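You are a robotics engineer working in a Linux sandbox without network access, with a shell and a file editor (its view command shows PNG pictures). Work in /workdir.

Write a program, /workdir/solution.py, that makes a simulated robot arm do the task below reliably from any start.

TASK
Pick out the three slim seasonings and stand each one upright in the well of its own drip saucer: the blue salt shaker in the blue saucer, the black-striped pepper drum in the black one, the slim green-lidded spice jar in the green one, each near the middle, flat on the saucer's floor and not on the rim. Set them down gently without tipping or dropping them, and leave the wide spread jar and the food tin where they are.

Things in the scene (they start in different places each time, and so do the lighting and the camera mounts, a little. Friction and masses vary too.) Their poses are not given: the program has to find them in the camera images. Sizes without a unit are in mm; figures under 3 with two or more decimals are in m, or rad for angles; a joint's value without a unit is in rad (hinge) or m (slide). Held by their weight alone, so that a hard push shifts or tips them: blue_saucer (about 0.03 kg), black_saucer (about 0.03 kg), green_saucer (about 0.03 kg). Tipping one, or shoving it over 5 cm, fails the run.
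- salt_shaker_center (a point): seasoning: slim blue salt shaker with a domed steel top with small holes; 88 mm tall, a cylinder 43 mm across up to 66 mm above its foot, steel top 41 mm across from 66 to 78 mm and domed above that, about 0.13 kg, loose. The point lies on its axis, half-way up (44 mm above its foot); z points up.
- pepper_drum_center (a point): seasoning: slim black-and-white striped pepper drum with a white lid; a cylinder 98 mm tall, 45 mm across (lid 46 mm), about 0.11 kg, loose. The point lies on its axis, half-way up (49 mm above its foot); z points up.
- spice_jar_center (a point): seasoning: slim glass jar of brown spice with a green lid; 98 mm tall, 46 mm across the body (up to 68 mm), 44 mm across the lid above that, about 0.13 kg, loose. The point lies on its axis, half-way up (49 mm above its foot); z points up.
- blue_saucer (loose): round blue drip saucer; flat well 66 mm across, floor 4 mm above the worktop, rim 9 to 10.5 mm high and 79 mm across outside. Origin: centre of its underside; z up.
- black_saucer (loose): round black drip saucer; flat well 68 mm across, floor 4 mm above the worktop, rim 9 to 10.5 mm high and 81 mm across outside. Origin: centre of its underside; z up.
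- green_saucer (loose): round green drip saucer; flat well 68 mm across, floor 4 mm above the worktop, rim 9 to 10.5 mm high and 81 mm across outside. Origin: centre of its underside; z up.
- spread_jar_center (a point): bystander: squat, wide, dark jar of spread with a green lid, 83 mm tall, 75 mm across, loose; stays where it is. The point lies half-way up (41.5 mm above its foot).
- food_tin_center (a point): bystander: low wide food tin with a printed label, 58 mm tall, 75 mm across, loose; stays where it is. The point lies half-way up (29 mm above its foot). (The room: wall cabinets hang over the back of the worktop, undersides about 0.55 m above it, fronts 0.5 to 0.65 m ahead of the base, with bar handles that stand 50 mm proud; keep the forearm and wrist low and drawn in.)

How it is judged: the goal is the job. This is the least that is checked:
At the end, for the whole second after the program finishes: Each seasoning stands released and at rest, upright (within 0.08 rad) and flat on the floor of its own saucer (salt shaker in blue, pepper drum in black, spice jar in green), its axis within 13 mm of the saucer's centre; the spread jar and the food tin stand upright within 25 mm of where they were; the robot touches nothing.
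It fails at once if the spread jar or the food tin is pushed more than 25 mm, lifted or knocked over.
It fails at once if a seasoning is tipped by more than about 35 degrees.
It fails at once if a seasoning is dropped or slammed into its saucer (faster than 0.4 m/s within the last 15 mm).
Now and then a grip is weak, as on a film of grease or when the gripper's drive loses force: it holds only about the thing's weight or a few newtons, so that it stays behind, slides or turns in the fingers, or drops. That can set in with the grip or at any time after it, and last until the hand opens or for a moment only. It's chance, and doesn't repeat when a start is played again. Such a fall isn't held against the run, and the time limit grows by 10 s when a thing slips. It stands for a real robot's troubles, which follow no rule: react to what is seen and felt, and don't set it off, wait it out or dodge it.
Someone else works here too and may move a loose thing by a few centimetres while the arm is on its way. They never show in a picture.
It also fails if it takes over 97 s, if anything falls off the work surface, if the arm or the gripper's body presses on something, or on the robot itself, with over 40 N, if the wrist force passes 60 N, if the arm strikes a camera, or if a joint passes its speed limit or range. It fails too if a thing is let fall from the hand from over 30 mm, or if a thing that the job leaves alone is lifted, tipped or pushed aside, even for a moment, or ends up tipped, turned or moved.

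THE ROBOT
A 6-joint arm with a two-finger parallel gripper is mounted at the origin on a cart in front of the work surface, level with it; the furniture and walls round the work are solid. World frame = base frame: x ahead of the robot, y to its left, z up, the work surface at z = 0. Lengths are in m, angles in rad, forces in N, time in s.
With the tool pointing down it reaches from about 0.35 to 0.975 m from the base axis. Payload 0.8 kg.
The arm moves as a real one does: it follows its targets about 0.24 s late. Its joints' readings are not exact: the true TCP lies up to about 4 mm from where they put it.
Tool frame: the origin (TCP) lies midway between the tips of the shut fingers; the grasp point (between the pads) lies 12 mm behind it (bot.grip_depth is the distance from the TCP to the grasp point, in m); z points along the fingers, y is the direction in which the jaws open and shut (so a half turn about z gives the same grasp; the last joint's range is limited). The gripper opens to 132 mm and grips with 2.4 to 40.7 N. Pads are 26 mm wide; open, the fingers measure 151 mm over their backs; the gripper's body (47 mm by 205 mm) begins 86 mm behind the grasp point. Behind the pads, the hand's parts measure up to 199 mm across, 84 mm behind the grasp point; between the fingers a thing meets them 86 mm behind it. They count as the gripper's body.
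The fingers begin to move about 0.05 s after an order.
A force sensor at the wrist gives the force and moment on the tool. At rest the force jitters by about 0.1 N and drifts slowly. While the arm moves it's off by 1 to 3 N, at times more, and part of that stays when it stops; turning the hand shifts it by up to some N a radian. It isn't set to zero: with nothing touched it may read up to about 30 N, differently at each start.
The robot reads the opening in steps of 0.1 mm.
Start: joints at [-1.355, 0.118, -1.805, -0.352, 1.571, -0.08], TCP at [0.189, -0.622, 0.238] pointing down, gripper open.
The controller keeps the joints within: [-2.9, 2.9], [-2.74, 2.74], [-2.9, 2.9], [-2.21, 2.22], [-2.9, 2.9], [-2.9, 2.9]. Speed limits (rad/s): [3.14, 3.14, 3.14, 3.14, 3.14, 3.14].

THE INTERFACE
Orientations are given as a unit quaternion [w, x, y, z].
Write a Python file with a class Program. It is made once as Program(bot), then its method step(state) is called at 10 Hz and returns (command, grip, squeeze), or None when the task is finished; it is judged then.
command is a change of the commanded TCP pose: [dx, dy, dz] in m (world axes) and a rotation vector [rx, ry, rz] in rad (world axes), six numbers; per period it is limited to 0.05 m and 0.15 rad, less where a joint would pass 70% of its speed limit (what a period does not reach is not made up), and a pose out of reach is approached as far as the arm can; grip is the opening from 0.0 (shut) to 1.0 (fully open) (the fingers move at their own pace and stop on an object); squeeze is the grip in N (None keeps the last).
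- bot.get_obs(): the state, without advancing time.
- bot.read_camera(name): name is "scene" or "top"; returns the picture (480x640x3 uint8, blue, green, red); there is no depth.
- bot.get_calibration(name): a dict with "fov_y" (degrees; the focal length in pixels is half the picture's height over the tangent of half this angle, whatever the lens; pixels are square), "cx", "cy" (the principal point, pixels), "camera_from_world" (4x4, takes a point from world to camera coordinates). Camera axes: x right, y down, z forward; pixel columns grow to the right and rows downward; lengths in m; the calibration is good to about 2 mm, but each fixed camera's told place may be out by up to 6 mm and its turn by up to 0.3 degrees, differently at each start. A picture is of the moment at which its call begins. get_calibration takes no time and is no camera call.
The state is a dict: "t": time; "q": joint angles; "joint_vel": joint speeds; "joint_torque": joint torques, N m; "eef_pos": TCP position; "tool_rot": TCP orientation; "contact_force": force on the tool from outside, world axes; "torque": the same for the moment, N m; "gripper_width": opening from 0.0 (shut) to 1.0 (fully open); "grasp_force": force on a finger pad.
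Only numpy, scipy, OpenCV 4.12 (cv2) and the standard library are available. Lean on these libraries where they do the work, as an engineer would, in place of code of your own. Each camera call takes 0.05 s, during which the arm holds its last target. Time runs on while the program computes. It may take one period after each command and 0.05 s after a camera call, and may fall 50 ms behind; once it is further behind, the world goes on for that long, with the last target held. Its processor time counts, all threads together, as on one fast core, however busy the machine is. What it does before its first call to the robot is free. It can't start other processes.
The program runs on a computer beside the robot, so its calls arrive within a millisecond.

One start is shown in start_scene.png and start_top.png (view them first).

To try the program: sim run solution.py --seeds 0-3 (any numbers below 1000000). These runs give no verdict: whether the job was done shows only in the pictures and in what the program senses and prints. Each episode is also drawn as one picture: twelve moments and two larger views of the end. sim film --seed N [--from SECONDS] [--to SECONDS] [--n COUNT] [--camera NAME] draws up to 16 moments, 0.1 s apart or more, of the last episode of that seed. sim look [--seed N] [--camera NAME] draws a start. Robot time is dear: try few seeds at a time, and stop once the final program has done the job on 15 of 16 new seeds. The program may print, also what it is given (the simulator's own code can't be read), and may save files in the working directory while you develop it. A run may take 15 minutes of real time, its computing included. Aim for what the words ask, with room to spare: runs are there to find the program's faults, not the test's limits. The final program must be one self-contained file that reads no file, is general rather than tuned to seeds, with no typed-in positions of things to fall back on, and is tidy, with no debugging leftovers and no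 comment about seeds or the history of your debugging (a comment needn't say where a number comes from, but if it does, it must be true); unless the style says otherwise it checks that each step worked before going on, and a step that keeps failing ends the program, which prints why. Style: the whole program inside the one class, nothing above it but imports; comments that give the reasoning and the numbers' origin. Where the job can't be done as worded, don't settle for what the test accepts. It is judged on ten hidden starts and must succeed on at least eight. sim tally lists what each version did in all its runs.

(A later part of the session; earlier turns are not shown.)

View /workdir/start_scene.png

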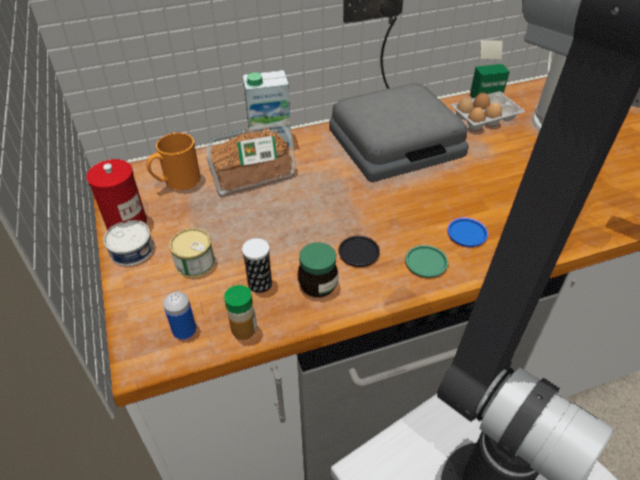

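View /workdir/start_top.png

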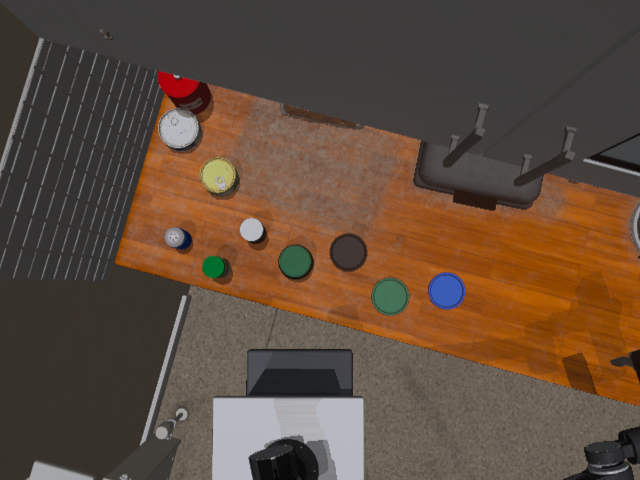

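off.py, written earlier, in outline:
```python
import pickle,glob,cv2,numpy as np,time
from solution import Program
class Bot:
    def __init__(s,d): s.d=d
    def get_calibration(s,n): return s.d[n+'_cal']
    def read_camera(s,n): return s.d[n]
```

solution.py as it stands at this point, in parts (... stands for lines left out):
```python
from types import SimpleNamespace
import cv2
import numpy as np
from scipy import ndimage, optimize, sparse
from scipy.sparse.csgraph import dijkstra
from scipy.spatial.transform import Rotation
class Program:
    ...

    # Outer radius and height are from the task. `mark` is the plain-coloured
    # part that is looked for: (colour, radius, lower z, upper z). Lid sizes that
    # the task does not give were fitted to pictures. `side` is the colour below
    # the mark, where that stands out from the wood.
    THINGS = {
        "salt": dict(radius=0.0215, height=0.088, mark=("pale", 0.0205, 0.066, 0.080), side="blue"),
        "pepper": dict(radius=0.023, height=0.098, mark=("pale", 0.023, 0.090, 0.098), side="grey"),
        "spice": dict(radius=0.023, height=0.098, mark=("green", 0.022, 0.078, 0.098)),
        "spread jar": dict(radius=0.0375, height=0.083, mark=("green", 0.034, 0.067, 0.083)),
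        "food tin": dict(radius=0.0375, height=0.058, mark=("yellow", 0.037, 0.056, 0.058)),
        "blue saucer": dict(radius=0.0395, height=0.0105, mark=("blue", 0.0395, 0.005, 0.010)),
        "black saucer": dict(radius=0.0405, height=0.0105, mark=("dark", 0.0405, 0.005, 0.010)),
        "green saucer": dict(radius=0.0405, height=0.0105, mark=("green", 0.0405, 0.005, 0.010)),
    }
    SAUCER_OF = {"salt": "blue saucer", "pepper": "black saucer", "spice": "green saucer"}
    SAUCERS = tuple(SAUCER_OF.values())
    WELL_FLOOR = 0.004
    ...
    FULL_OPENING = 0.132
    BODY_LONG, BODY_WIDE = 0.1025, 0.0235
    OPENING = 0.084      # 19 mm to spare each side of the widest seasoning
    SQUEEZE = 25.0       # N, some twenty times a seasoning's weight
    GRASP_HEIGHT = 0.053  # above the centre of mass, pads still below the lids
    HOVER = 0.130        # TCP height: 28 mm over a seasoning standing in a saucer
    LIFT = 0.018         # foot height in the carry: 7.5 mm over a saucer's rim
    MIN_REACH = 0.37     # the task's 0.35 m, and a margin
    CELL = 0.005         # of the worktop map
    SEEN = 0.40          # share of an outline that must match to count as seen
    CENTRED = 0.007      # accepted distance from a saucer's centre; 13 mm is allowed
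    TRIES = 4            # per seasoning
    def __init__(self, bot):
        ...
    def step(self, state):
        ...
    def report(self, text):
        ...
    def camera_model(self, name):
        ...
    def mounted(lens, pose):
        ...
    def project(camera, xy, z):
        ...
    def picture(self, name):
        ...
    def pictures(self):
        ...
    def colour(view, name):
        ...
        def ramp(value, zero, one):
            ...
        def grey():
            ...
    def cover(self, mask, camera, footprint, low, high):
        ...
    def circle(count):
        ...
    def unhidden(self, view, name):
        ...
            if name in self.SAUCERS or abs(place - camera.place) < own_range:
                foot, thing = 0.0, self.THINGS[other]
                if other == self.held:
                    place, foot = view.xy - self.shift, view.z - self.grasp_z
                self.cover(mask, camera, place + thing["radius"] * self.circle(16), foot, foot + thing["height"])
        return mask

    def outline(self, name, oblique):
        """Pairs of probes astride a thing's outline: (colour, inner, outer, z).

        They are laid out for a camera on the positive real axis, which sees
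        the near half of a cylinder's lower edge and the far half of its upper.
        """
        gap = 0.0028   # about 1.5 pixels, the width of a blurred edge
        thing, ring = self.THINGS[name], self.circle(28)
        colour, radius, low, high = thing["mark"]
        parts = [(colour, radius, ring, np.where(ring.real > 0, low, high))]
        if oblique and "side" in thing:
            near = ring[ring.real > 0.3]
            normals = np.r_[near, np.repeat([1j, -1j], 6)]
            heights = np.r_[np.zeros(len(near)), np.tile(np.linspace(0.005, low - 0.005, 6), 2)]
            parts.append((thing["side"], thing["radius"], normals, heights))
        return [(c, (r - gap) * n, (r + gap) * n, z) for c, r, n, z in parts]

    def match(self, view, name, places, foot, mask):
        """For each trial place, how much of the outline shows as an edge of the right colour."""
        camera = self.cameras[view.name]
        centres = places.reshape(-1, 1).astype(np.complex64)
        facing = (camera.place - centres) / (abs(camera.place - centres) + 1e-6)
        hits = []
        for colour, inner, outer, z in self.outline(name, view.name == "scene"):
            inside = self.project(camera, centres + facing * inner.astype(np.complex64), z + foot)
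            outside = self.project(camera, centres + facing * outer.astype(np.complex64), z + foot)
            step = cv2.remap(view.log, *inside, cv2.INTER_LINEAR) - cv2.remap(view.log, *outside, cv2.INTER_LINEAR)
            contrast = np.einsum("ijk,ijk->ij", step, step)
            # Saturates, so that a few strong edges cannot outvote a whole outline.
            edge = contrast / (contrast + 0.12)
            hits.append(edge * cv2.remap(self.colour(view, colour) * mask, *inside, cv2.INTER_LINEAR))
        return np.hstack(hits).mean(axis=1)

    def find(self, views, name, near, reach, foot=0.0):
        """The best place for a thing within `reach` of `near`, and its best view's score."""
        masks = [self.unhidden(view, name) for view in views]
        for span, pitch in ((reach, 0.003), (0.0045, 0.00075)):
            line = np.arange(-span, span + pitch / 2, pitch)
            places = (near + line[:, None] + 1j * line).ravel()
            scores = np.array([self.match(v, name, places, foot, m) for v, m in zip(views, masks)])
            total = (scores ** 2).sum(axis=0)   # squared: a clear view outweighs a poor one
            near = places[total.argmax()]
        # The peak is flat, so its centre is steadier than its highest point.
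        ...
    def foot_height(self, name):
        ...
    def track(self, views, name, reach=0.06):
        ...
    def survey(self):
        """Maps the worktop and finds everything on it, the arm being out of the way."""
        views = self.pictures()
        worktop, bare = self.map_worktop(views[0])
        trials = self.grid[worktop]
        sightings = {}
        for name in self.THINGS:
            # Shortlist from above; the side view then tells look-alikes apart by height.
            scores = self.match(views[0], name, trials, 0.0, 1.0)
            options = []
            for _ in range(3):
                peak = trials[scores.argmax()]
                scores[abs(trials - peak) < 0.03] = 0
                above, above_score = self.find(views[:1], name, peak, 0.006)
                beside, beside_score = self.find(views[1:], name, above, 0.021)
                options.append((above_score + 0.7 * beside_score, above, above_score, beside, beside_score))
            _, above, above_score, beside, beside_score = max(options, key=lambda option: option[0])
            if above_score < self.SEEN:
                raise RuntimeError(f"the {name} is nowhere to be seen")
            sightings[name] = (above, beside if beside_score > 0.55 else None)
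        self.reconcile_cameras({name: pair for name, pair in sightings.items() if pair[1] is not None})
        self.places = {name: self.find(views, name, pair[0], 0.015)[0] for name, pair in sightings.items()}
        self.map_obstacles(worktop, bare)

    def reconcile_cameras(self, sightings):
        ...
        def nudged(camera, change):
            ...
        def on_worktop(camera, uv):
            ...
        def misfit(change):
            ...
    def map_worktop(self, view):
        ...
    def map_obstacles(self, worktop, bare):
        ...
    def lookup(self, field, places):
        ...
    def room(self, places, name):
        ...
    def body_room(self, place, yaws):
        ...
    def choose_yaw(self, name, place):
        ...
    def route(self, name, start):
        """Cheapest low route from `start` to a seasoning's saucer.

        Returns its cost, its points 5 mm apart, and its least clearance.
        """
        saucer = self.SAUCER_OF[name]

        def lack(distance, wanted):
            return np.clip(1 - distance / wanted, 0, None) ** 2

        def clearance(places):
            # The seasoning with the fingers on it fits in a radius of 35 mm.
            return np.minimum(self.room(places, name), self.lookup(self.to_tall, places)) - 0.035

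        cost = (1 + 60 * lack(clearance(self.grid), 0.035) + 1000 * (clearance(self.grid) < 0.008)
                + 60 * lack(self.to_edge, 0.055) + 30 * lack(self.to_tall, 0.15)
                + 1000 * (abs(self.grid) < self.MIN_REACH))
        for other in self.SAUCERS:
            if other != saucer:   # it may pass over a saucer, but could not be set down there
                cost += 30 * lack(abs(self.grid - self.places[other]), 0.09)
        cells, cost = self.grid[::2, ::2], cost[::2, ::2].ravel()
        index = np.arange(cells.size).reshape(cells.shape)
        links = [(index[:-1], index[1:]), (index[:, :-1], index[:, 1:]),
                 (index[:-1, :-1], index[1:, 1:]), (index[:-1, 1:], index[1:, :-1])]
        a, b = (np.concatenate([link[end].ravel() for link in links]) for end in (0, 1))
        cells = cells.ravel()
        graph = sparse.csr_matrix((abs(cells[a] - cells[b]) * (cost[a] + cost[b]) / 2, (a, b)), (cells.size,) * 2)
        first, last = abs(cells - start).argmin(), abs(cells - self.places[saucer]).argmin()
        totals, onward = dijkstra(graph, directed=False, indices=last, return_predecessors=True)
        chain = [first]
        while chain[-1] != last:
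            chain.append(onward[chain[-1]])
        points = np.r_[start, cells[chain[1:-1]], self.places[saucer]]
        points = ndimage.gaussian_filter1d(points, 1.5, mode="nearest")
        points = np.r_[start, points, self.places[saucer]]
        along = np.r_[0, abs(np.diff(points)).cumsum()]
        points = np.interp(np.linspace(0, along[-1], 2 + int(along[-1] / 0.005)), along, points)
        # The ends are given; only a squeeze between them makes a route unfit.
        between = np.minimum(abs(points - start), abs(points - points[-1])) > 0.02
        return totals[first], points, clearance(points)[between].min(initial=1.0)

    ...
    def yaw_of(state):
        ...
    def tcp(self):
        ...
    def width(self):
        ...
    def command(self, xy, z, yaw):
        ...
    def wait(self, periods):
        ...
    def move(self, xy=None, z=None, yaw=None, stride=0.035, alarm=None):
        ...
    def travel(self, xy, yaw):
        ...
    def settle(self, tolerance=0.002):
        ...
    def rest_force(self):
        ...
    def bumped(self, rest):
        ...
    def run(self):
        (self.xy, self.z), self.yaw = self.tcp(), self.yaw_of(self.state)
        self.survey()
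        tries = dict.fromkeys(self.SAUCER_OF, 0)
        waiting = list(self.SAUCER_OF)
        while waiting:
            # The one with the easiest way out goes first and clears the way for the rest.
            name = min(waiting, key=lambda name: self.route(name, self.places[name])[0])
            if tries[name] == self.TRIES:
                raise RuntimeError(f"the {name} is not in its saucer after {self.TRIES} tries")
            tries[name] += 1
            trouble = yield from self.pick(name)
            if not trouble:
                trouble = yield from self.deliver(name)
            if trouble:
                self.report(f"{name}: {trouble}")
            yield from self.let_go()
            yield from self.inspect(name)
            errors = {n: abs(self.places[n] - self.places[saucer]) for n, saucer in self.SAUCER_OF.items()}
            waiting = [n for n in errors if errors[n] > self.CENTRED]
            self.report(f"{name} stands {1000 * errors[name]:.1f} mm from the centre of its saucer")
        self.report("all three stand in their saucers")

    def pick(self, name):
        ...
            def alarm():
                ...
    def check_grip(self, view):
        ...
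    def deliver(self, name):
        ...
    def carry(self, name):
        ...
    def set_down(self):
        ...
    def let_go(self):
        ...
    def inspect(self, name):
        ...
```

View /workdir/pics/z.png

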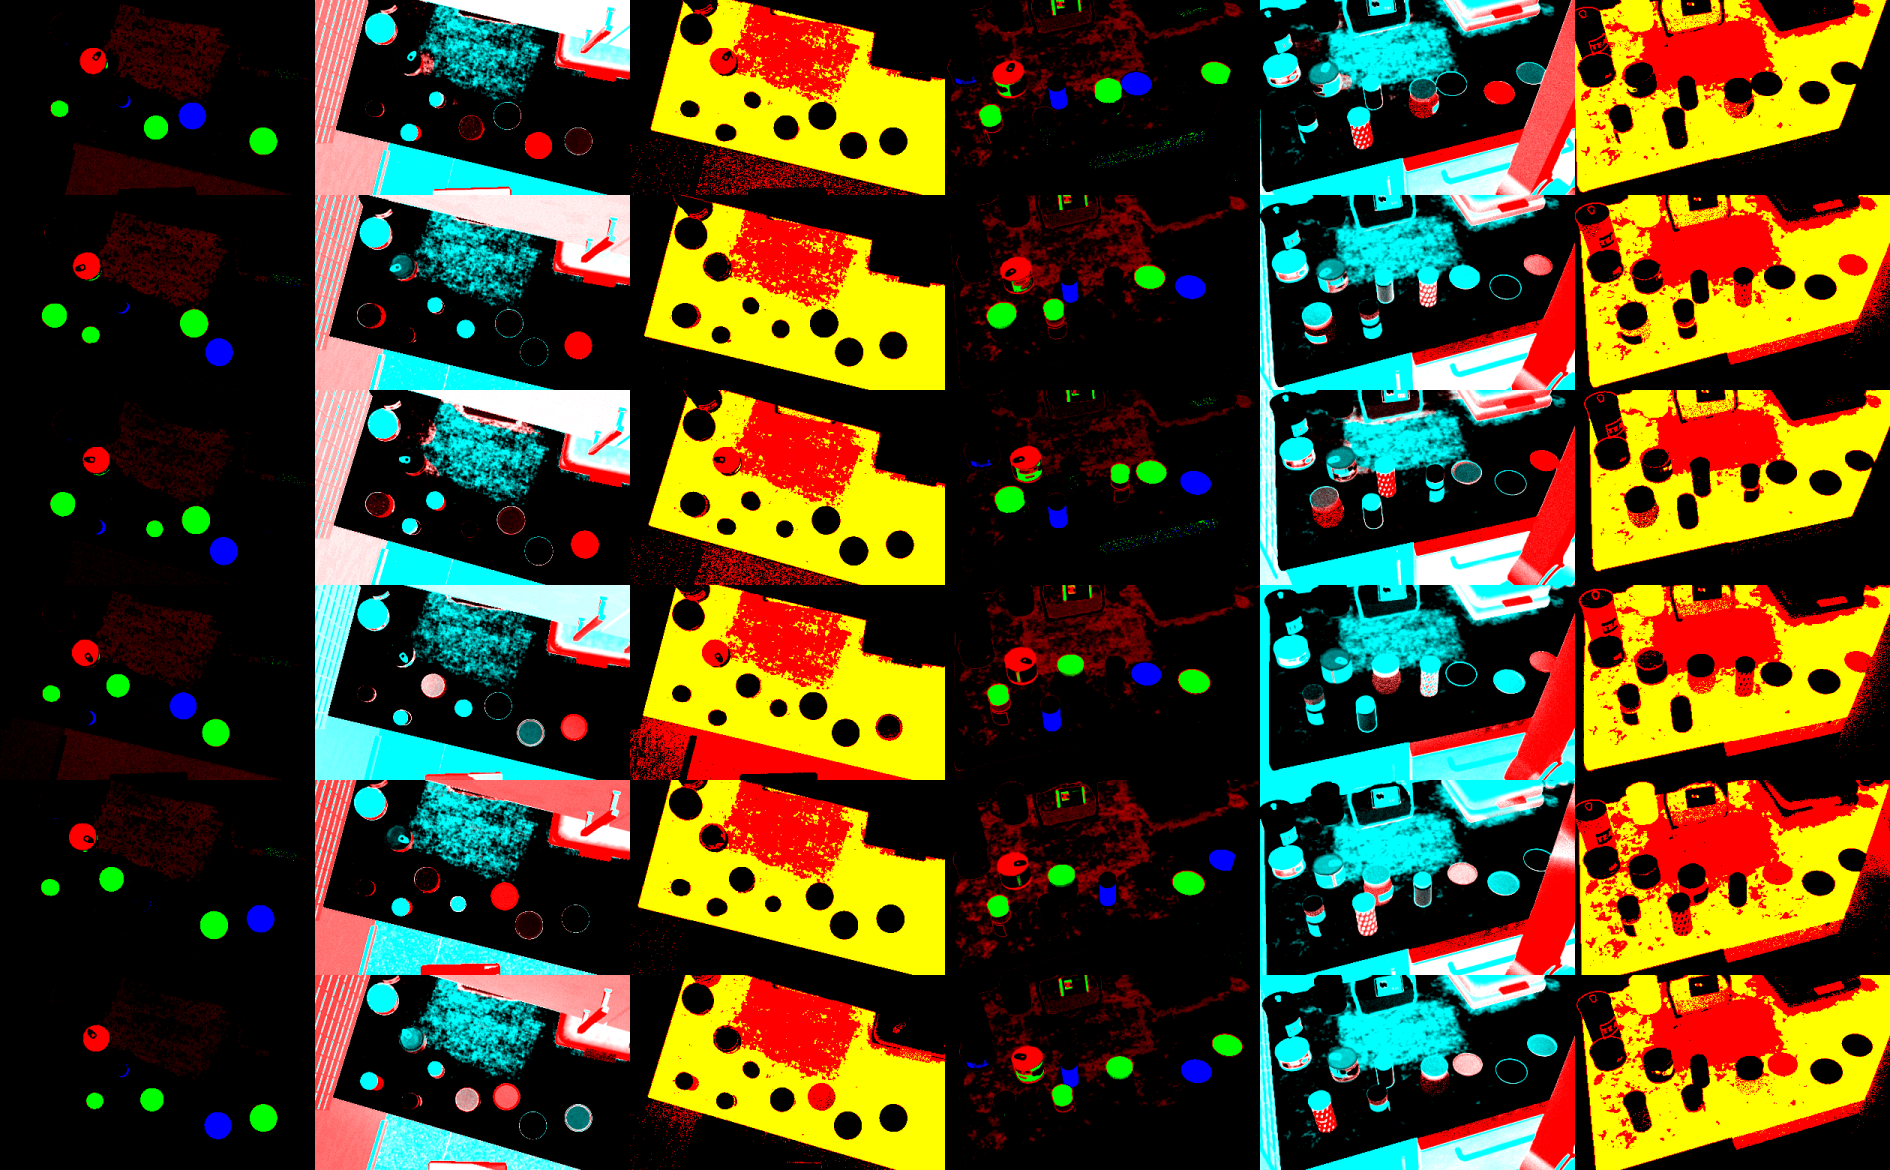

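```bash
cd /workdir; python3 - <<'E'
s=open('solution.py').read()
a=s.index('    def outline(');b=s.index('    def find(')
s=s[:a]+'''    def outline(self, name, oblique):
        """A thing's outline in parts: (colour, points, heights, outward probe steps).

        It is laid out for a camera on the positive real axis, which sees the
        near half of a cylinder's lower edge and the far half of its upper.
        """
        thing, ring = self.THINGS[name], self.circle(28)
        colour, radius, low, high = thing["mark"]
        parts = [(colour, radius, ring, np.where(ring.real > 0, low, high))]
        if oblique and "side" in thing:
            near = ring[ring.real > 0.3]
            normals = np.r_[near, np.repeat([1j, -1j], 6)]
            heights = np.r_[np.zeros(len(near)), np.tile(np.linspace(0.005, low - 0.005, 6), 2)]
            parts.append((thing["side"], thing["radius"], normals, heights))
        # A step spans the blur of an edge, 1.5 to 2 pixels; the oblique view is foreshortened.
        along, across = (0.0048, 0.0033) if oblique else (0.0028, 0.0028)
        return [(c, r * n, z, along * n.real + 1j * across * n.imag) for c, r, n, z in parts]

    def match(self, view, name, places, foot, mask):
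        """For each trial place, how much of the outline shows as an edge of the right colour."""
        camera = self.cameras[view.name]
        centres = places.reshape(-1, 1).astype(np.complex64)
        facing = np.exp(1j * np.angle(camera.place - centres)).astype(np.complex64)

        def probe(image, points, z):
            pixels = self.project(camera, centres + facing * points.astype(np.complex64), z + foot)
            return cv2.remap(image, *pixels, cv2.INTER_LINEAR)

        hits = []
        for colour, points, z, out in self.outline(name, view.name == "scene"):
            jump = probe(view.log, points - out, z) - probe(view.log, points + out, z)
            contrast = np.einsum("ijk,ijk->ij", jump, jump)
            # Saturates, so that a few strong edges cannot outvote a whole outline.
            edge = contrast / (contrast + 0.12)
            hits.append(edge * probe(self.colour(view, colour) * mask, points - 1.4 * out, z))
        return np.hstack(hits).mean(axis=1)

'''+s[b:]
s=s.replace("beside_score > 0.55","beside_score > 0.5")
open('solution.py','w').write(s)
E
cat > fit.py <<'E'
from off import *
# overlay of the model outlines on zoomed pictures
rows=[]
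for d in (D[0],D[3],D[5],D[9]):
    p=Program(Bot(d));p.survey();V=p.pictures()
    for v in V:
        row=[];cam=p.cameras[v.name]
        for n,pl in p.places.items():
            f=np.exp(1j*np.angle(cam.place-pl));u0,v0=p.project(cam,pl,p.THINGS[n]['height']/2);u0=int(u0)-32;v0=int(v0)-32
            c=cv2.resize(d[v.name][v0:v0+64,u0:u0+64],None,fx=3.5,fy=3.5,interpolation=cv2.INTER_CUBIC)
            for col,pts,z,o in p.outline(n,v.name=='scene'):
                for a,b in zip(*p.project(cam,pl+f*pts,z)): cv2.circle(c,(round((a-u0+.5)*3.5-.5),round((b-v0+.5)*3.5-.5)),1,(255,0,255),-1)
            row.append(c)
        rows.append(np.hstack(row))
cv2.imwrite('pics/y.png',np.vstack(rows))
E
python3 off.py | grep -v '^   '; python3 fit.py
```

View /workdir/pics/y.png

View /workdir/pics/z.png

```text
1.02  salt 0.91 0.76 (0.8,-0.0)| peppe 0.97 0.92 (2.1,-0.9)| spice 0.98 0.96 (0.2,1.1)| sprea 0.92 0.87 (-1.6,1.5)| food  0.69 0.57 (-5.5,-1.3)| blue  0.96 0.91 (-0.1,-1.4)| black 0.96 0.95 (-0.3,0.3)| green 0.96 0.74 (0.7,-0.1)|
1.10  salt 0.89 0.83 (0.8,0.2)| peppe 0.96 0.87 (4.3,-2.5)| spice 0.98 0.96 (0.1,-0.6)| sprea 0.93 0.79 (-1.0,0.8)| food  0.75 0.62 (-3.6,1.6)| blue  0.98 0.95 (0.0,0.1)| black 0.95 0.96 (-0.3,-0.1)| green 0.90 0.74 (-0.3,-0.0)|
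0.66  salt 0.92 0.76 (-0.2,-0.6)| peppe 0.97 0.86 (1.5,-0.5)| spice 0.98 0.89 (-0.0,0.3)| sprea 0.94 0.60 (-0.5,0.1)| food  0.70 0.48 (-3.8,-2.1)| blue  0.98 0.93 (0.7,-0.1)| black 0.95 0.92 (-0.4,-0.0)| green 0.89 0.78 (-0.9,0.6)|
0.75  salt 0.91 0.67 (0.7,-0.6)| peppe 0.95 0.85 (2.7,-2.5)| spice 0.98 0.90 (0.2,0.0)| sprea 0.86 0.56 (-0.1,0.5)| food  0.70 0.54 (-5.3,3.3)| blue  0.97 0.92 (0.5,-0.5)| black 0.96 0.82 (-0.5,0.3)| green 0.89 0.77 (-0.2,0.1)|
0.70  salt 0.87 0.83 (1.0,-0.6)| peppe 0.97 0.89 (3.4,-1.7)| spice 0.98 0.96 (0.4,-0.5)| sprea 0.88 0.86 (-1.6,1.0)| food  0.65 0.61 (-9.3,-1.0)| blue  0.98 0.95 (0.5,-0.3)| black 0.94 0.96 (0.1,-0.2)| green 0.90 0.85 (-0.5,0.4)|
0.67  salt 0.90 0.84 (1.1,-0.2)| peppe 0.96 0.92 (2.9,-1.7)| spice 0.97 0.96 (0.3,1.3)| sprea 0.90 0.85 (-0.7,2.0)| food  0.68 0.57 (-5.4,-1.4)| blue  0.96 0.95 (0.0,0.5)| black 0.93 0.96 (-0.4,0.7)| green 0.95 0.89 (-0.0,-0.4)|
0.78  salt 0.88 0.80 (0.1,-0.0)| peppe 0.98 0.93 (2.6,-0.9)| spice 0.97 0.96 (1.2,-0.0)| sprea 0.83 0.88 (-0.8,1.4)| food  0.69 0.55 (-4.0,-1.2)| blue  0.98 0.95 (-0.0,0.4)| black 0.95 0.96 (0.4,0.1)| green 0.92 0.86 (-0.2,0.4)|
0.78  salt 0.94 0.80 (1.1,0.1)| peppe 0.96 0.84 (2.5,-1.6)| spice 0.98 0.90 (0.1,0.7)| sprea 0.91 0.41 (-1.7,1.6)| food  0.77 0.53 (-3.7,3.3)| blue  0.96 0.90 (-0.0,-0.1)| black 0.95 0.70 (-0.3,-0.3)| green 0.96 0.70 (-0.2,0.2)|
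0.73  salt 0.94 0.85 (-0.3,-1.3)| peppe 0.96 0.89 (1.2,-1.5)| spice 0.98 0.96 (-0.4,0.2)| sprea 0.86 0.86 (-3.3,0.4)| food  0.64 0.72 (-0.3,1.4)| blue  0.97 0.95 (0.3,-0.2)| black 0.94 0.90 (-0.0,0.6)| green 0.90 0.84 (-0.6,0.2)|
0.79  salt 0.90 0.75 (0.3,-0.2)| peppe 0.95 0.85 (2.2,-1.2)| spice 0.89 0.87 (-0.7,0.6)| sprea 0.80 0.41 (-2.2,1.6)| food  0.65 0.49 (-9.2,2.0)| blue  0.95 0.88 (0.1,0.1)| black 0.94 0.66 (-1.2,0.1)| green 0.89 0.80 (-0.1,0.3)|
0.83  salt 0.86 0.73 (0.8,0.2)| peppe 0.97 0.92 (2.9,-0.6)| spice 0.97 0.90 (0.6,1.2)| sprea 0.91 0.45 (-0.1,2.3)| food  0.66 0.59 (-5.5,-0.9)| blue  0.98 0.72 (0.6,-0.3)| black 0.95 0.93 (-0.5,0.0)| green 0.92 0.85 (-1.0,0.4)|
0.97  salt 0.90 0.65 (0.8,-0.2)| peppe 0.95 0.92 (2.7,-0.4)| spice 0.90 0.91 (0.0,-0.7)| sprea 0.83 0.53 (-0.5,0.2)| food  0.66 0.55 (-3.6,4.6)| blue  0.95 0.92 (0.0,-0.2)| black 0.92 0.93 (-0.2,0.2)| green 0.93 0.86 (-0.1,-0.3)|
```

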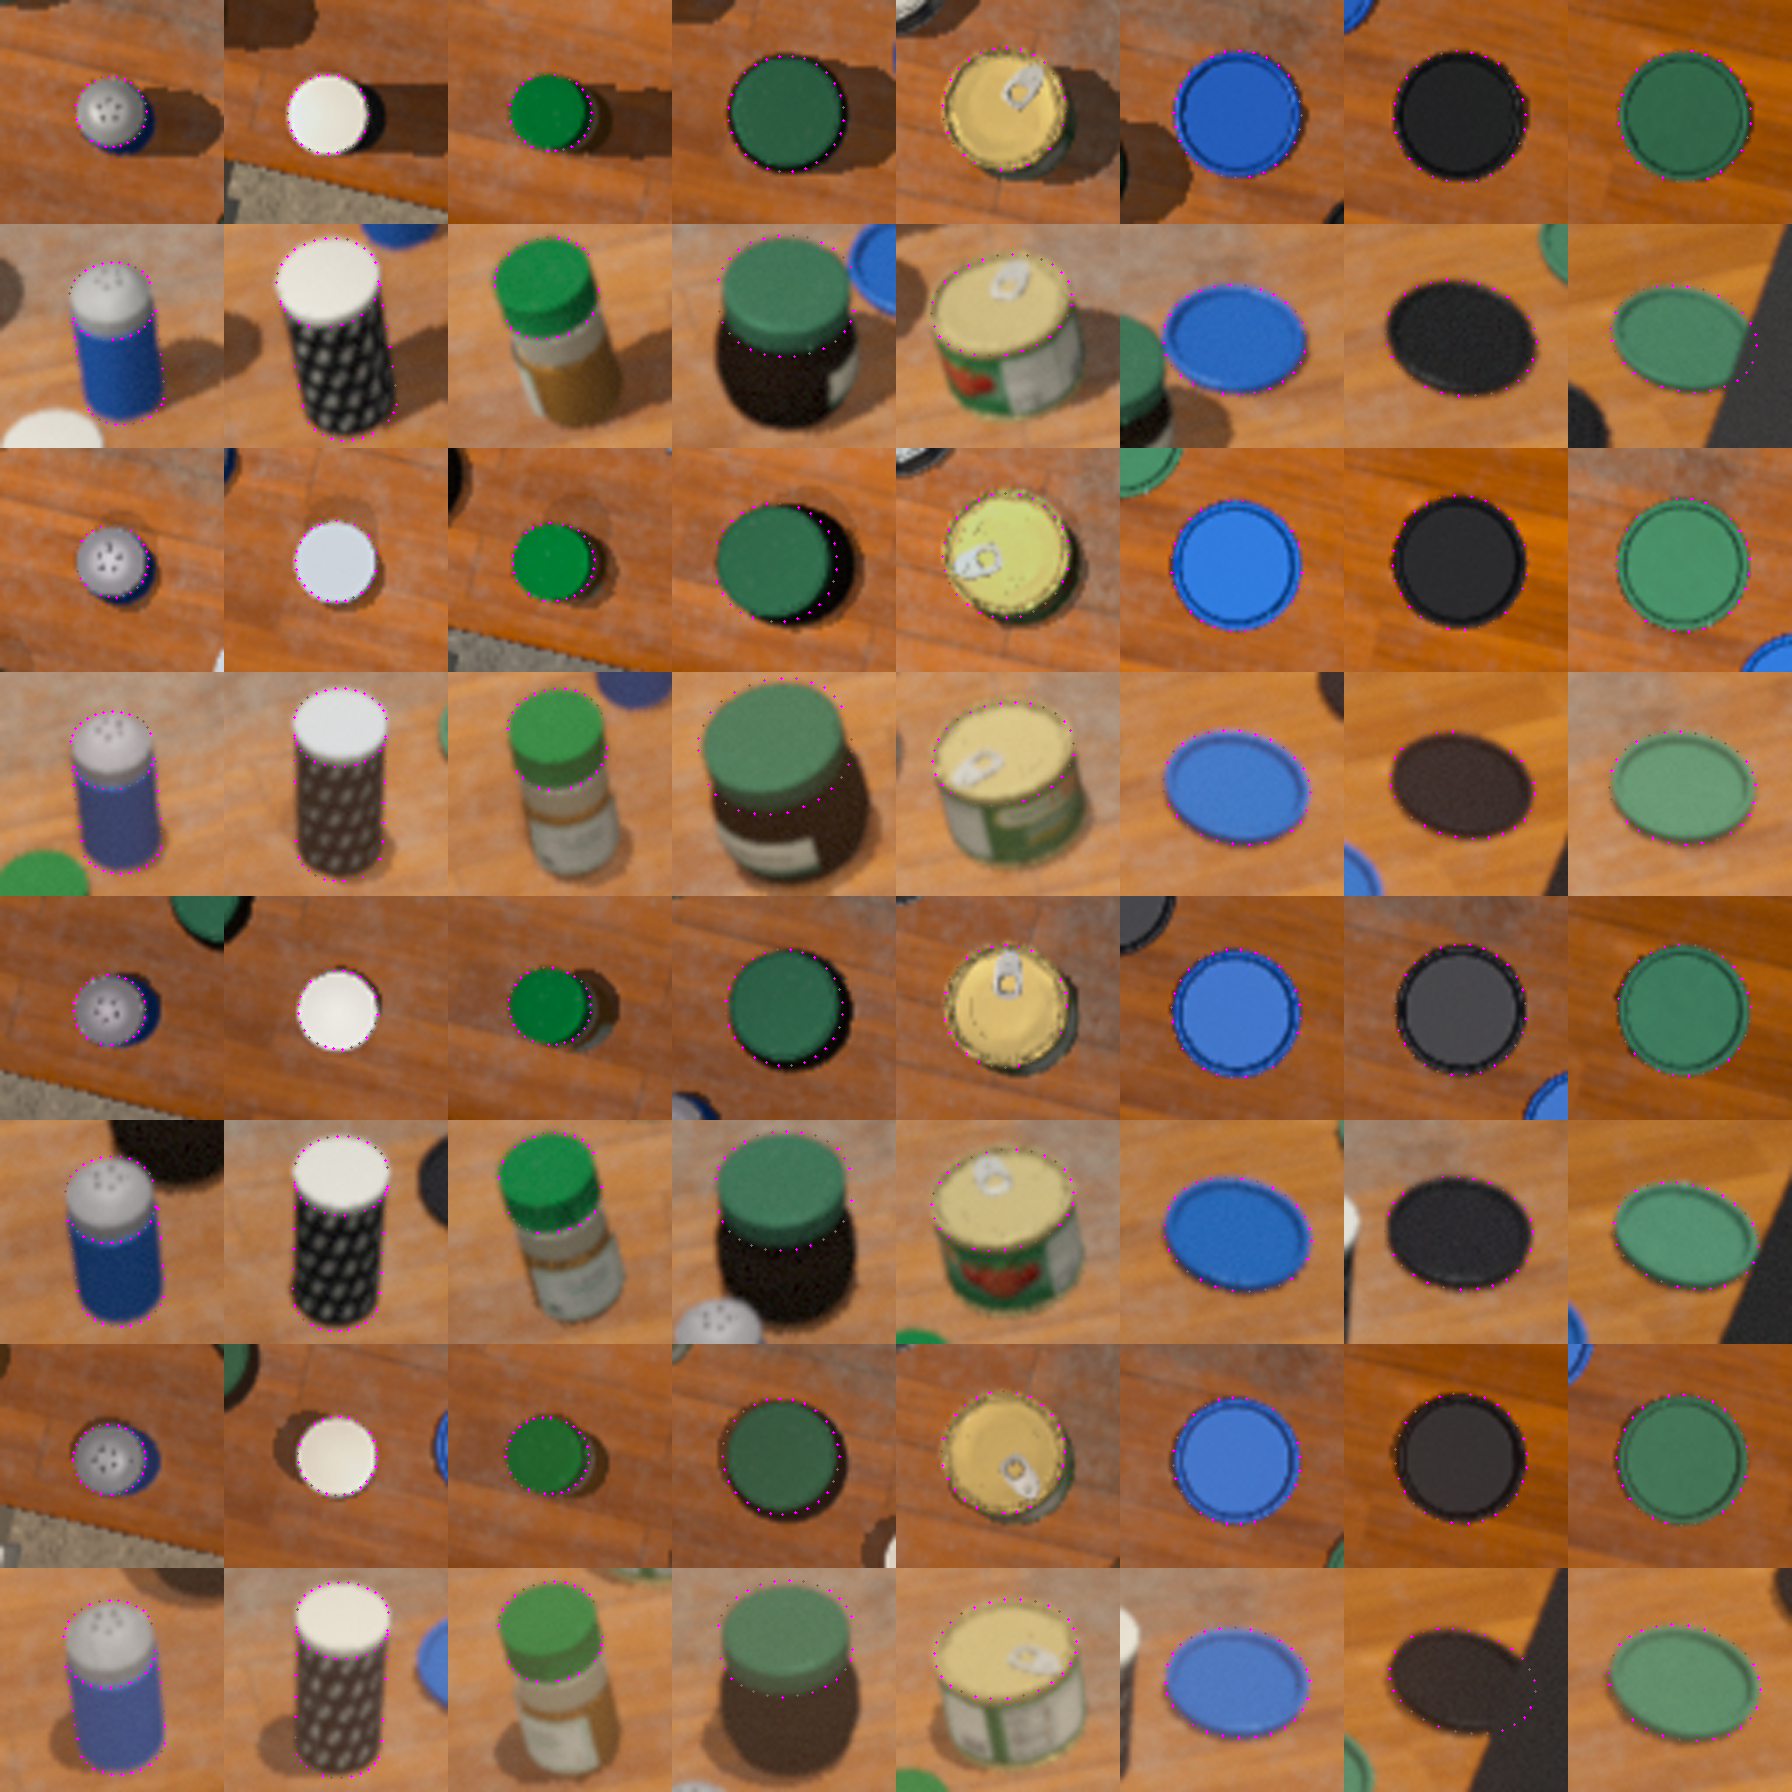

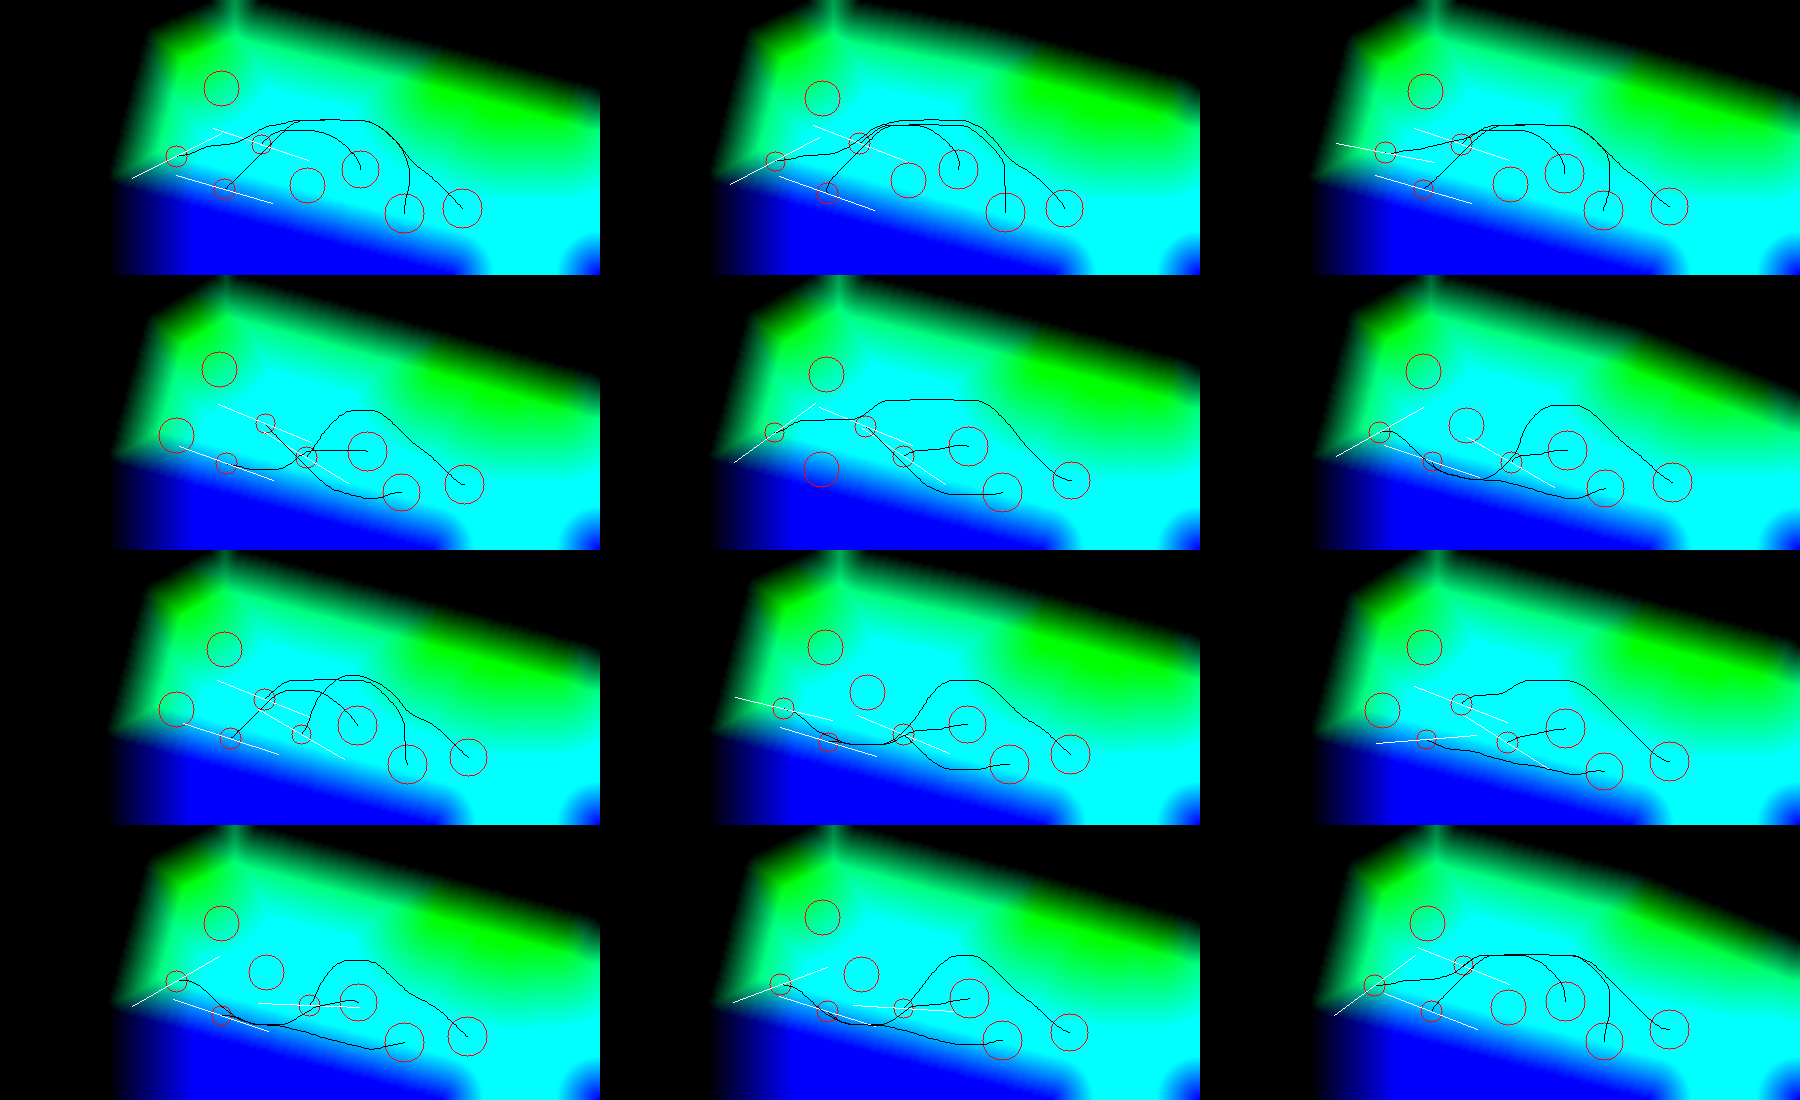

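```bash
cd /workdir; python3 - <<'E'
s=open('solution.py').read()
s=s.replace('0.023, 0.090, 0.098','0.023, 0.093, 0.098').replace('0.022, 0.078, 0.098','0.022, 0.080, 0.098').replace('0.034, 0.067, 0.083','0.033, 0.067, 0.082').replace('0.037, 0.056, 0.058','0.036, 0.056, 0.058')
s=s.replace('''        parts = [(colour, radius, ring, np.where(ring.real > 0, low, high))]
''','''        # From above, the sides are too thin and dark to count.
        parts = [(colour, radius, ring, np.where(oblique & (ring.real > 0), low, high))]
''').replace("lack(self.to_edge, 0.055)","lack(self.to_edge, 0.065)")
open('solution.py','w').write(s)
E
python3 off.py | grep -v '^   '
cat > tail.txt <<'E'

import pickle as _p, time as _t
_Base=Program
class Program(_Base):
    def __init__(s,bot):
        s.L=[];s.V=[];s.F=[];s.M=[];super().__init__(bot)
        s.key=int(abs(np.array(bot.get_calibration('top')['camera_from_world'])[0,3])*1e7)
    def picture(s,n):
        v=super().picture(n);v.i=len(s.V);s.V.append((s.state['t'],n,cv2.imencode('.png',(v.image-10).astype(np.uint8),[16,0])[1] if 0 else (v.image-10).astype(np.uint8),v.xy,v.z,v.yaw,dict(s.places),s.held));return v
    def find(s,views,name,near,reach,foot=0.):
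        r=super().find(views,name,near,reach,foot);s.F.append((s.state['t'],[v.name for v in views],name,near,reach,foot,r,s.held));return r
    def step(s,st):
        r=super().step(st)
        g=s.job;ph=[]
        while g is not None and g.gi_frame: ph.append(g.gi_code.co_name);g=g.gi_yieldfrom
        s.L.append((st,s.xy,s.z,s.yaw,'/'.join(ph[1:]),s.shift))
        if r is None:
            print('key',s.key,'shift',np.round(s.shift*1e3,1));_p.dump((s.L,s.V,s.F,s.cameras),open('/workdir/data/r%d.pkl'%s.key,'wb'))
        return r
E
cat > dev.sh <<'E'
cat solution.py tail.txt > dev.py; sim run dev.py --seeds $1
E
cat > log.py <<'E'
import pickle,sys,numpy as np
L,V,F,C=pickle.load(open('data/r%s.pkl'%sys.argv[1],'rb'));a,b=map(float,sys.argv[2:4])
f0=L[0][0]['contact_force']
for st,xy,z,yaw,ph,sh in L:
    t=st['t']
    if a<=t<=b:
        s=' '.join('%s/%s(%.1f,%.1f)%.2f'%(f[2][:7],''.join(v[0] for v in f[1]),(f[6][0]-f[3]).real*1e3,(f[6][0]-f[3]).imag*1e3,f[6][1]) for f in F if f[0]==t and t>0)
        print('%.2f %-22s %s cz%.1f F%s w%.1f g%.0f'%(t,ph,(st['eef_pos']*1e3).round(1),z*1e3,(st['contact_force']-f0).round(1),st['gripper_width']*132,st['grasp_force']),s)
E
bash dev.sh 0
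```

```text
0.80  salt 0.91 0.76 (0.4,-1.0)| peppe 0.97 0.92 (1.6,-2.2)| spice 0.98 0.97 (-0.8,0.1)| sprea 0.94 0.89 (-1.7,-0.0)| food  0.77 0.57 (-0.4,3.5)| blue  0.96 0.90 (-0.6,-1.5)| black 0.96 0.95 (-0.2,0.5)| green 0.96 0.74 (0.3,0.3)|
0.88  salt 0.89 0.83 (1.1,0.4)| peppe 0.96 0.87 (3.8,-2.7)| spice 0.98 0.96 (-0.2,0.0)| sprea 0.94 0.84 (-1.1,0.0)| food  0.82 0.61 (-3.0,2.9)| blue  0.98 0.95 (0.1,0.1)| black 0.95 0.96 (-0.2,-0.1)| green 0.90 0.74 (-0.3,-0.1)|
0.85  salt 0.92 0.76 (0.3,-0.2)| peppe 0.96 0.87 (1.7,-0.5)| spice 0.98 0.89 (-0.1,0.9)| sprea 0.94 0.75 (0.2,-0.8)| food  0.69 0.51 (-1.0,0.5)| blue  0.98 0.93 (0.4,-0.2)| black 0.96 0.91 (-0.5,-0.1)| green 0.89 0.78 (-0.8,0.5)|
0.81  salt 0.92 0.67 (0.4,-0.7)| peppe 0.95 0.84 (2.3,-2.6)| spice 0.98 0.90 (-1.0,0.5)| sprea 0.94 0.72 (0.8,0.5)| food  0.77 0.57 (-3.1,3.7)| blue  0.97 0.92 (0.6,-0.7)| black 0.96 0.82 (-0.3,0.2)| green 0.89 0.77 (-0.4,-0.0)|
0.75  salt 0.88 0.83 (1.0,0.4)| peppe 0.97 0.90 (3.1,-1.4)| spice 0.98 0.96 (-0.3,0.0)| sprea 0.93 0.90 (-0.9,0.9)| food  0.70 0.61 (-3.9,0.3)| blue  0.98 0.95 (0.8,-0.5)| black 0.95 0.96 (0.2,-0.4)| green 0.90 0.85 (-0.4,0.4)|
0.73  salt 0.90 0.84 (1.6,-0.7)| peppe 0.96 0.92 (2.7,-2.0)| spice 0.97 0.96 (-0.1,1.0)| sprea 0.94 0.89 (-0.3,0.8)| food  0.69 0.59 (-3.0,0.6)| blue  0.96 0.95 (-0.0,0.3)| black 0.93 0.96 (-0.5,0.3)| green 0.95 0.89 (-0.4,-0.1)|
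0.77  salt 0.88 0.80 (0.1,-0.4)| peppe 0.97 0.93 (2.5,-1.4)| spice 0.98 0.96 (0.4,0.2)| sprea 0.93 0.91 (-0.3,0.7)| food  0.71 0.57 (-1.9,0.6)| blue  0.98 0.95 (-0.1,0.3)| black 0.96 0.96 (0.3,-0.2)| green 0.92 0.86 (-0.2,0.3)|
0.71  salt 0.94 0.80 (1.2,-0.5)| peppe 0.96 0.83 (2.1,-1.8)| spice 0.98 0.90 (-0.6,0.5)| sprea 0.94 0.55 (1.3,-0.2)| food  0.80 0.54 (-2.4,4.3)| blue  0.97 0.90 (-0.3,-0.3)| black 0.96 0.70 (-0.4,-0.3)| green 0.96 0.69 (-0.7,0.4)|
0.89  salt 0.94 0.85 (0.1,-0.9)| peppe 0.96 0.89 (1.1,-1.8)| spice 0.98 0.96 (-0.9,0.4)| sprea 0.94 0.91 (-2.3,0.4)| food  0.71 0.71 (2.4,1.3)| blue  0.97 0.95 (0.4,-0.3)| black 0.94 0.90 (-0.0,0.5)| green 0.91 0.84 (-0.5,-0.0)|
0.84  salt 0.91 0.75 (0.7,-0.0)| peppe 0.95 0.85 (1.8,-1.2)| spice 0.87 0.87 (-1.2,0.7)| sprea 0.88 0.55 (0.1,0.2)| food  0.64 0.50 (-7.8,2.8)| blue  0.95 0.88 (0.1,-0.1)| black 0.94 0.66 (-1.4,0.1)| green 0.89 0.80 (-0.1,0.2)|
0.58  salt 0.86 0.73 (0.7,-0.1)| peppe 0.97 0.92 (2.8,-0.8)| spice 0.98 0.91 (-0.1,1.4)| sprea 0.94 0.58 (1.2,0.7)| food  0.73 0.60 (-3.9,-1.1)| blue  0.98 0.72 (0.3,-0.3)| black 0.95 0.93 (-0.6,-0.1)| green 0.92 0.85 (-1.1,0.3)|
0.63  salt 0.90 0.64 (0.9,0.0)| peppe 0.95 0.92 (2.0,-0.5)| spice 0.91 0.91 (-0.8,0.2)| sprea 0.88 0.69 (0.0,-0.7)| food  0.72 0.57 (-0.9,3.6)| blue  0.95 0.92 (0.0,-0.2)| black 0.92 0.93 (-0.4,0.2)| green 0.93 0.86 (-0.2,-0.1)|
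seed 0: ran (6.35 s, 0.35 s of it while the program computed)
  peaks (forces smoothed over 0.04 s; joint_speed as a share of its limit): {'wrist_N': 1.24, 'joint_speed': 0.25}
  printed:
    Stopped: the arm does not reach its target
    key 289780 shift 0j
seed 0 drawn, picture: /workdir/pics/film_14_0.png
1 run
```

```bash
cd /workdir; python3 - <<'E'
s=open('solution.py').read()
s=s.replace("np.r_[np.zeros(len(near)), np.tile","np.r_[np.full(len(near), 0.003), np.tile").replace("0.023, 0.093, 0.098","0.023, 0.095, 0.098")
s=s.replace('''        (self.xy, self.z), self.yaw = self.tcp(), self.yaw_of(self.state)
''','''        # Commands add to the arm's target, which begins at the task's start pose.
        self.xy, self.z, self.yaw = 0.189 - 0.622j, 0.238, self.yaw_of(self.state)
''')
open('solution.py','w').write(s)
E
python3 off.py | grep -v '^   ' | cut -c1-110; bash dev.sh 0; python3 log.py 289780 0 22
```

```text
1.04  salt 0.91 0.77 (-0.2,-0.7)| peppe 0.97 0.92 (0.7,-1.8)| spice 0.98 0.97 (-0.4,-0.1)| sprea 0.94 0.89 (-1
0.71  salt 0.89 0.84 (0.6,0.5)| peppe 0.96 0.88 (2.8,-2.2)| spice 0.98 0.96 (0.1,-0.0)| sprea 0.94 0.84 (-0.9,
0.65  salt 0.92 0.77 (-0.2,-0.0)| peppe 0.96 0.86 (0.6,-0.4)| spice 0.98 0.89 (0.2,0.8)| sprea 0.93 0.75 (0.4,
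0.58  salt 0.92 0.70 (-0.4,-0.2)| peppe 0.95 0.86 (1.1,-1.8)| spice 0.98 0.90 (-0.6,0.3)| sprea 0.94 0.73 (1.4
0.60  salt 0.88 0.84 (0.6,0.5)| peppe 0.97 0.90 (2.0,-1.0)| spice 0.98 0.96 (-0.1,-0.1)| sprea 0.93 0.90 (-0.6
0.63  salt 0.90 0.85 (0.8,-0.4)| peppe 0.96 0.92 (1.6,-1.2)| spice 0.97 0.96 (0.1,0.8)| sprea 0.94 0.89 (0.0,0
0.66  salt 0.88 0.81 (-0.4,-0.2)| peppe 0.97 0.93 (1.2,-1.0)| spice 0.98 0.96 (0.9,0.0)| sprea 0.93 0.91 (-0.0
0.74  salt 0.94 0.81 (0.5,-0.2)| peppe 0.96 0.85 (0.9,-1.1)| spice 0.98 0.90 (-0.1,0.3)| sprea 0.94 0.55 (1.8,
0.70  salt 0.94 0.85 (0.0,-0.7)| peppe 0.96 0.89 (0.1,-1.3)| spice 0.98 0.96 (-0.6,0.3)| sprea 0.94 0.91 (-1.6
0.70  salt 0.91 0.76 (0.1,0.2)| peppe 0.95 0.86 (0.7,-0.5)| spice 0.87 0.87 (-0.6,0.5)| sprea 0.88 0.55 (0.5,-
0.60  salt 0.86 0.75 (-0.2,0.4)| peppe 0.97 0.92 (1.7,-0.5)| spice 0.98 0.91 (0.3,1.1)| sprea 0.94 0.58 (1.5,0
0.66  salt 0.90 0.69 (1.0,-0.4)| peppe 0.95 0.92 (0.8,-0.3)| spice 0.91 0.91 (-0.5,0.2)| sprea 0.88 0.69 (0.2,
seed 0: stopped at 45.92 s: the program stopped with an error, or used up its computing time (45.92 s, 1.32 s of it while the program computed)
  peaks (forces smoothed over 0.04 s; joint_speed as a share of its limit): {'wrist_N': 4.07, 'joint_speed': 0.24}
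  printed:
    Traceback (most recent call last):
      File "/workdir/dev.py", line 677, in step
        print('key',s.key,'shift',np.round(s.shift*1e3,1));_p.dump((s.L,s.V,s.F,s.cameras),open('/workdir/data/r%d.pkl'%s.key,'wb'))
                                                           ~~~~~~~^^^^^^^^^^^^^^^^^^^^^^^^^^^^^^^^^^^^^^^^^^^^^^^^^^^^^^^^^^^^^^^^^^
    OSError: [Errno 27] File too large
     15.6 s  spice stands 2.1 mm from the centre of its saucer
     30.6 s  pepper stands 1.7 mm from the centre of its saucer
     43.3 s  salt: it is slipping
     45.8 s  salt stands 4.3 mm from the centre of its saucer
     45.8 s  all three stand in their saucers
    key 289780 shift (0.8+2.1j)
seed 0 drawn, picture: /workdir/pics/film_15_0.png
1 run
Traceback (most recent call last):
  File "/workdir/log.py", line 2, in <module>
    L,V,F,C=pickle.load(open('data/r%s.pkl'%sys.argv[1],'rb'));a,b=map(float,sys.argv[2:4])
            ~~~~~~~~~~~^^^^^^^^^^^^^^^^^^^^^^^^^^^^^^^^^^^^^^^
_pickle.UnpicklingError: pickle data was truncated
```

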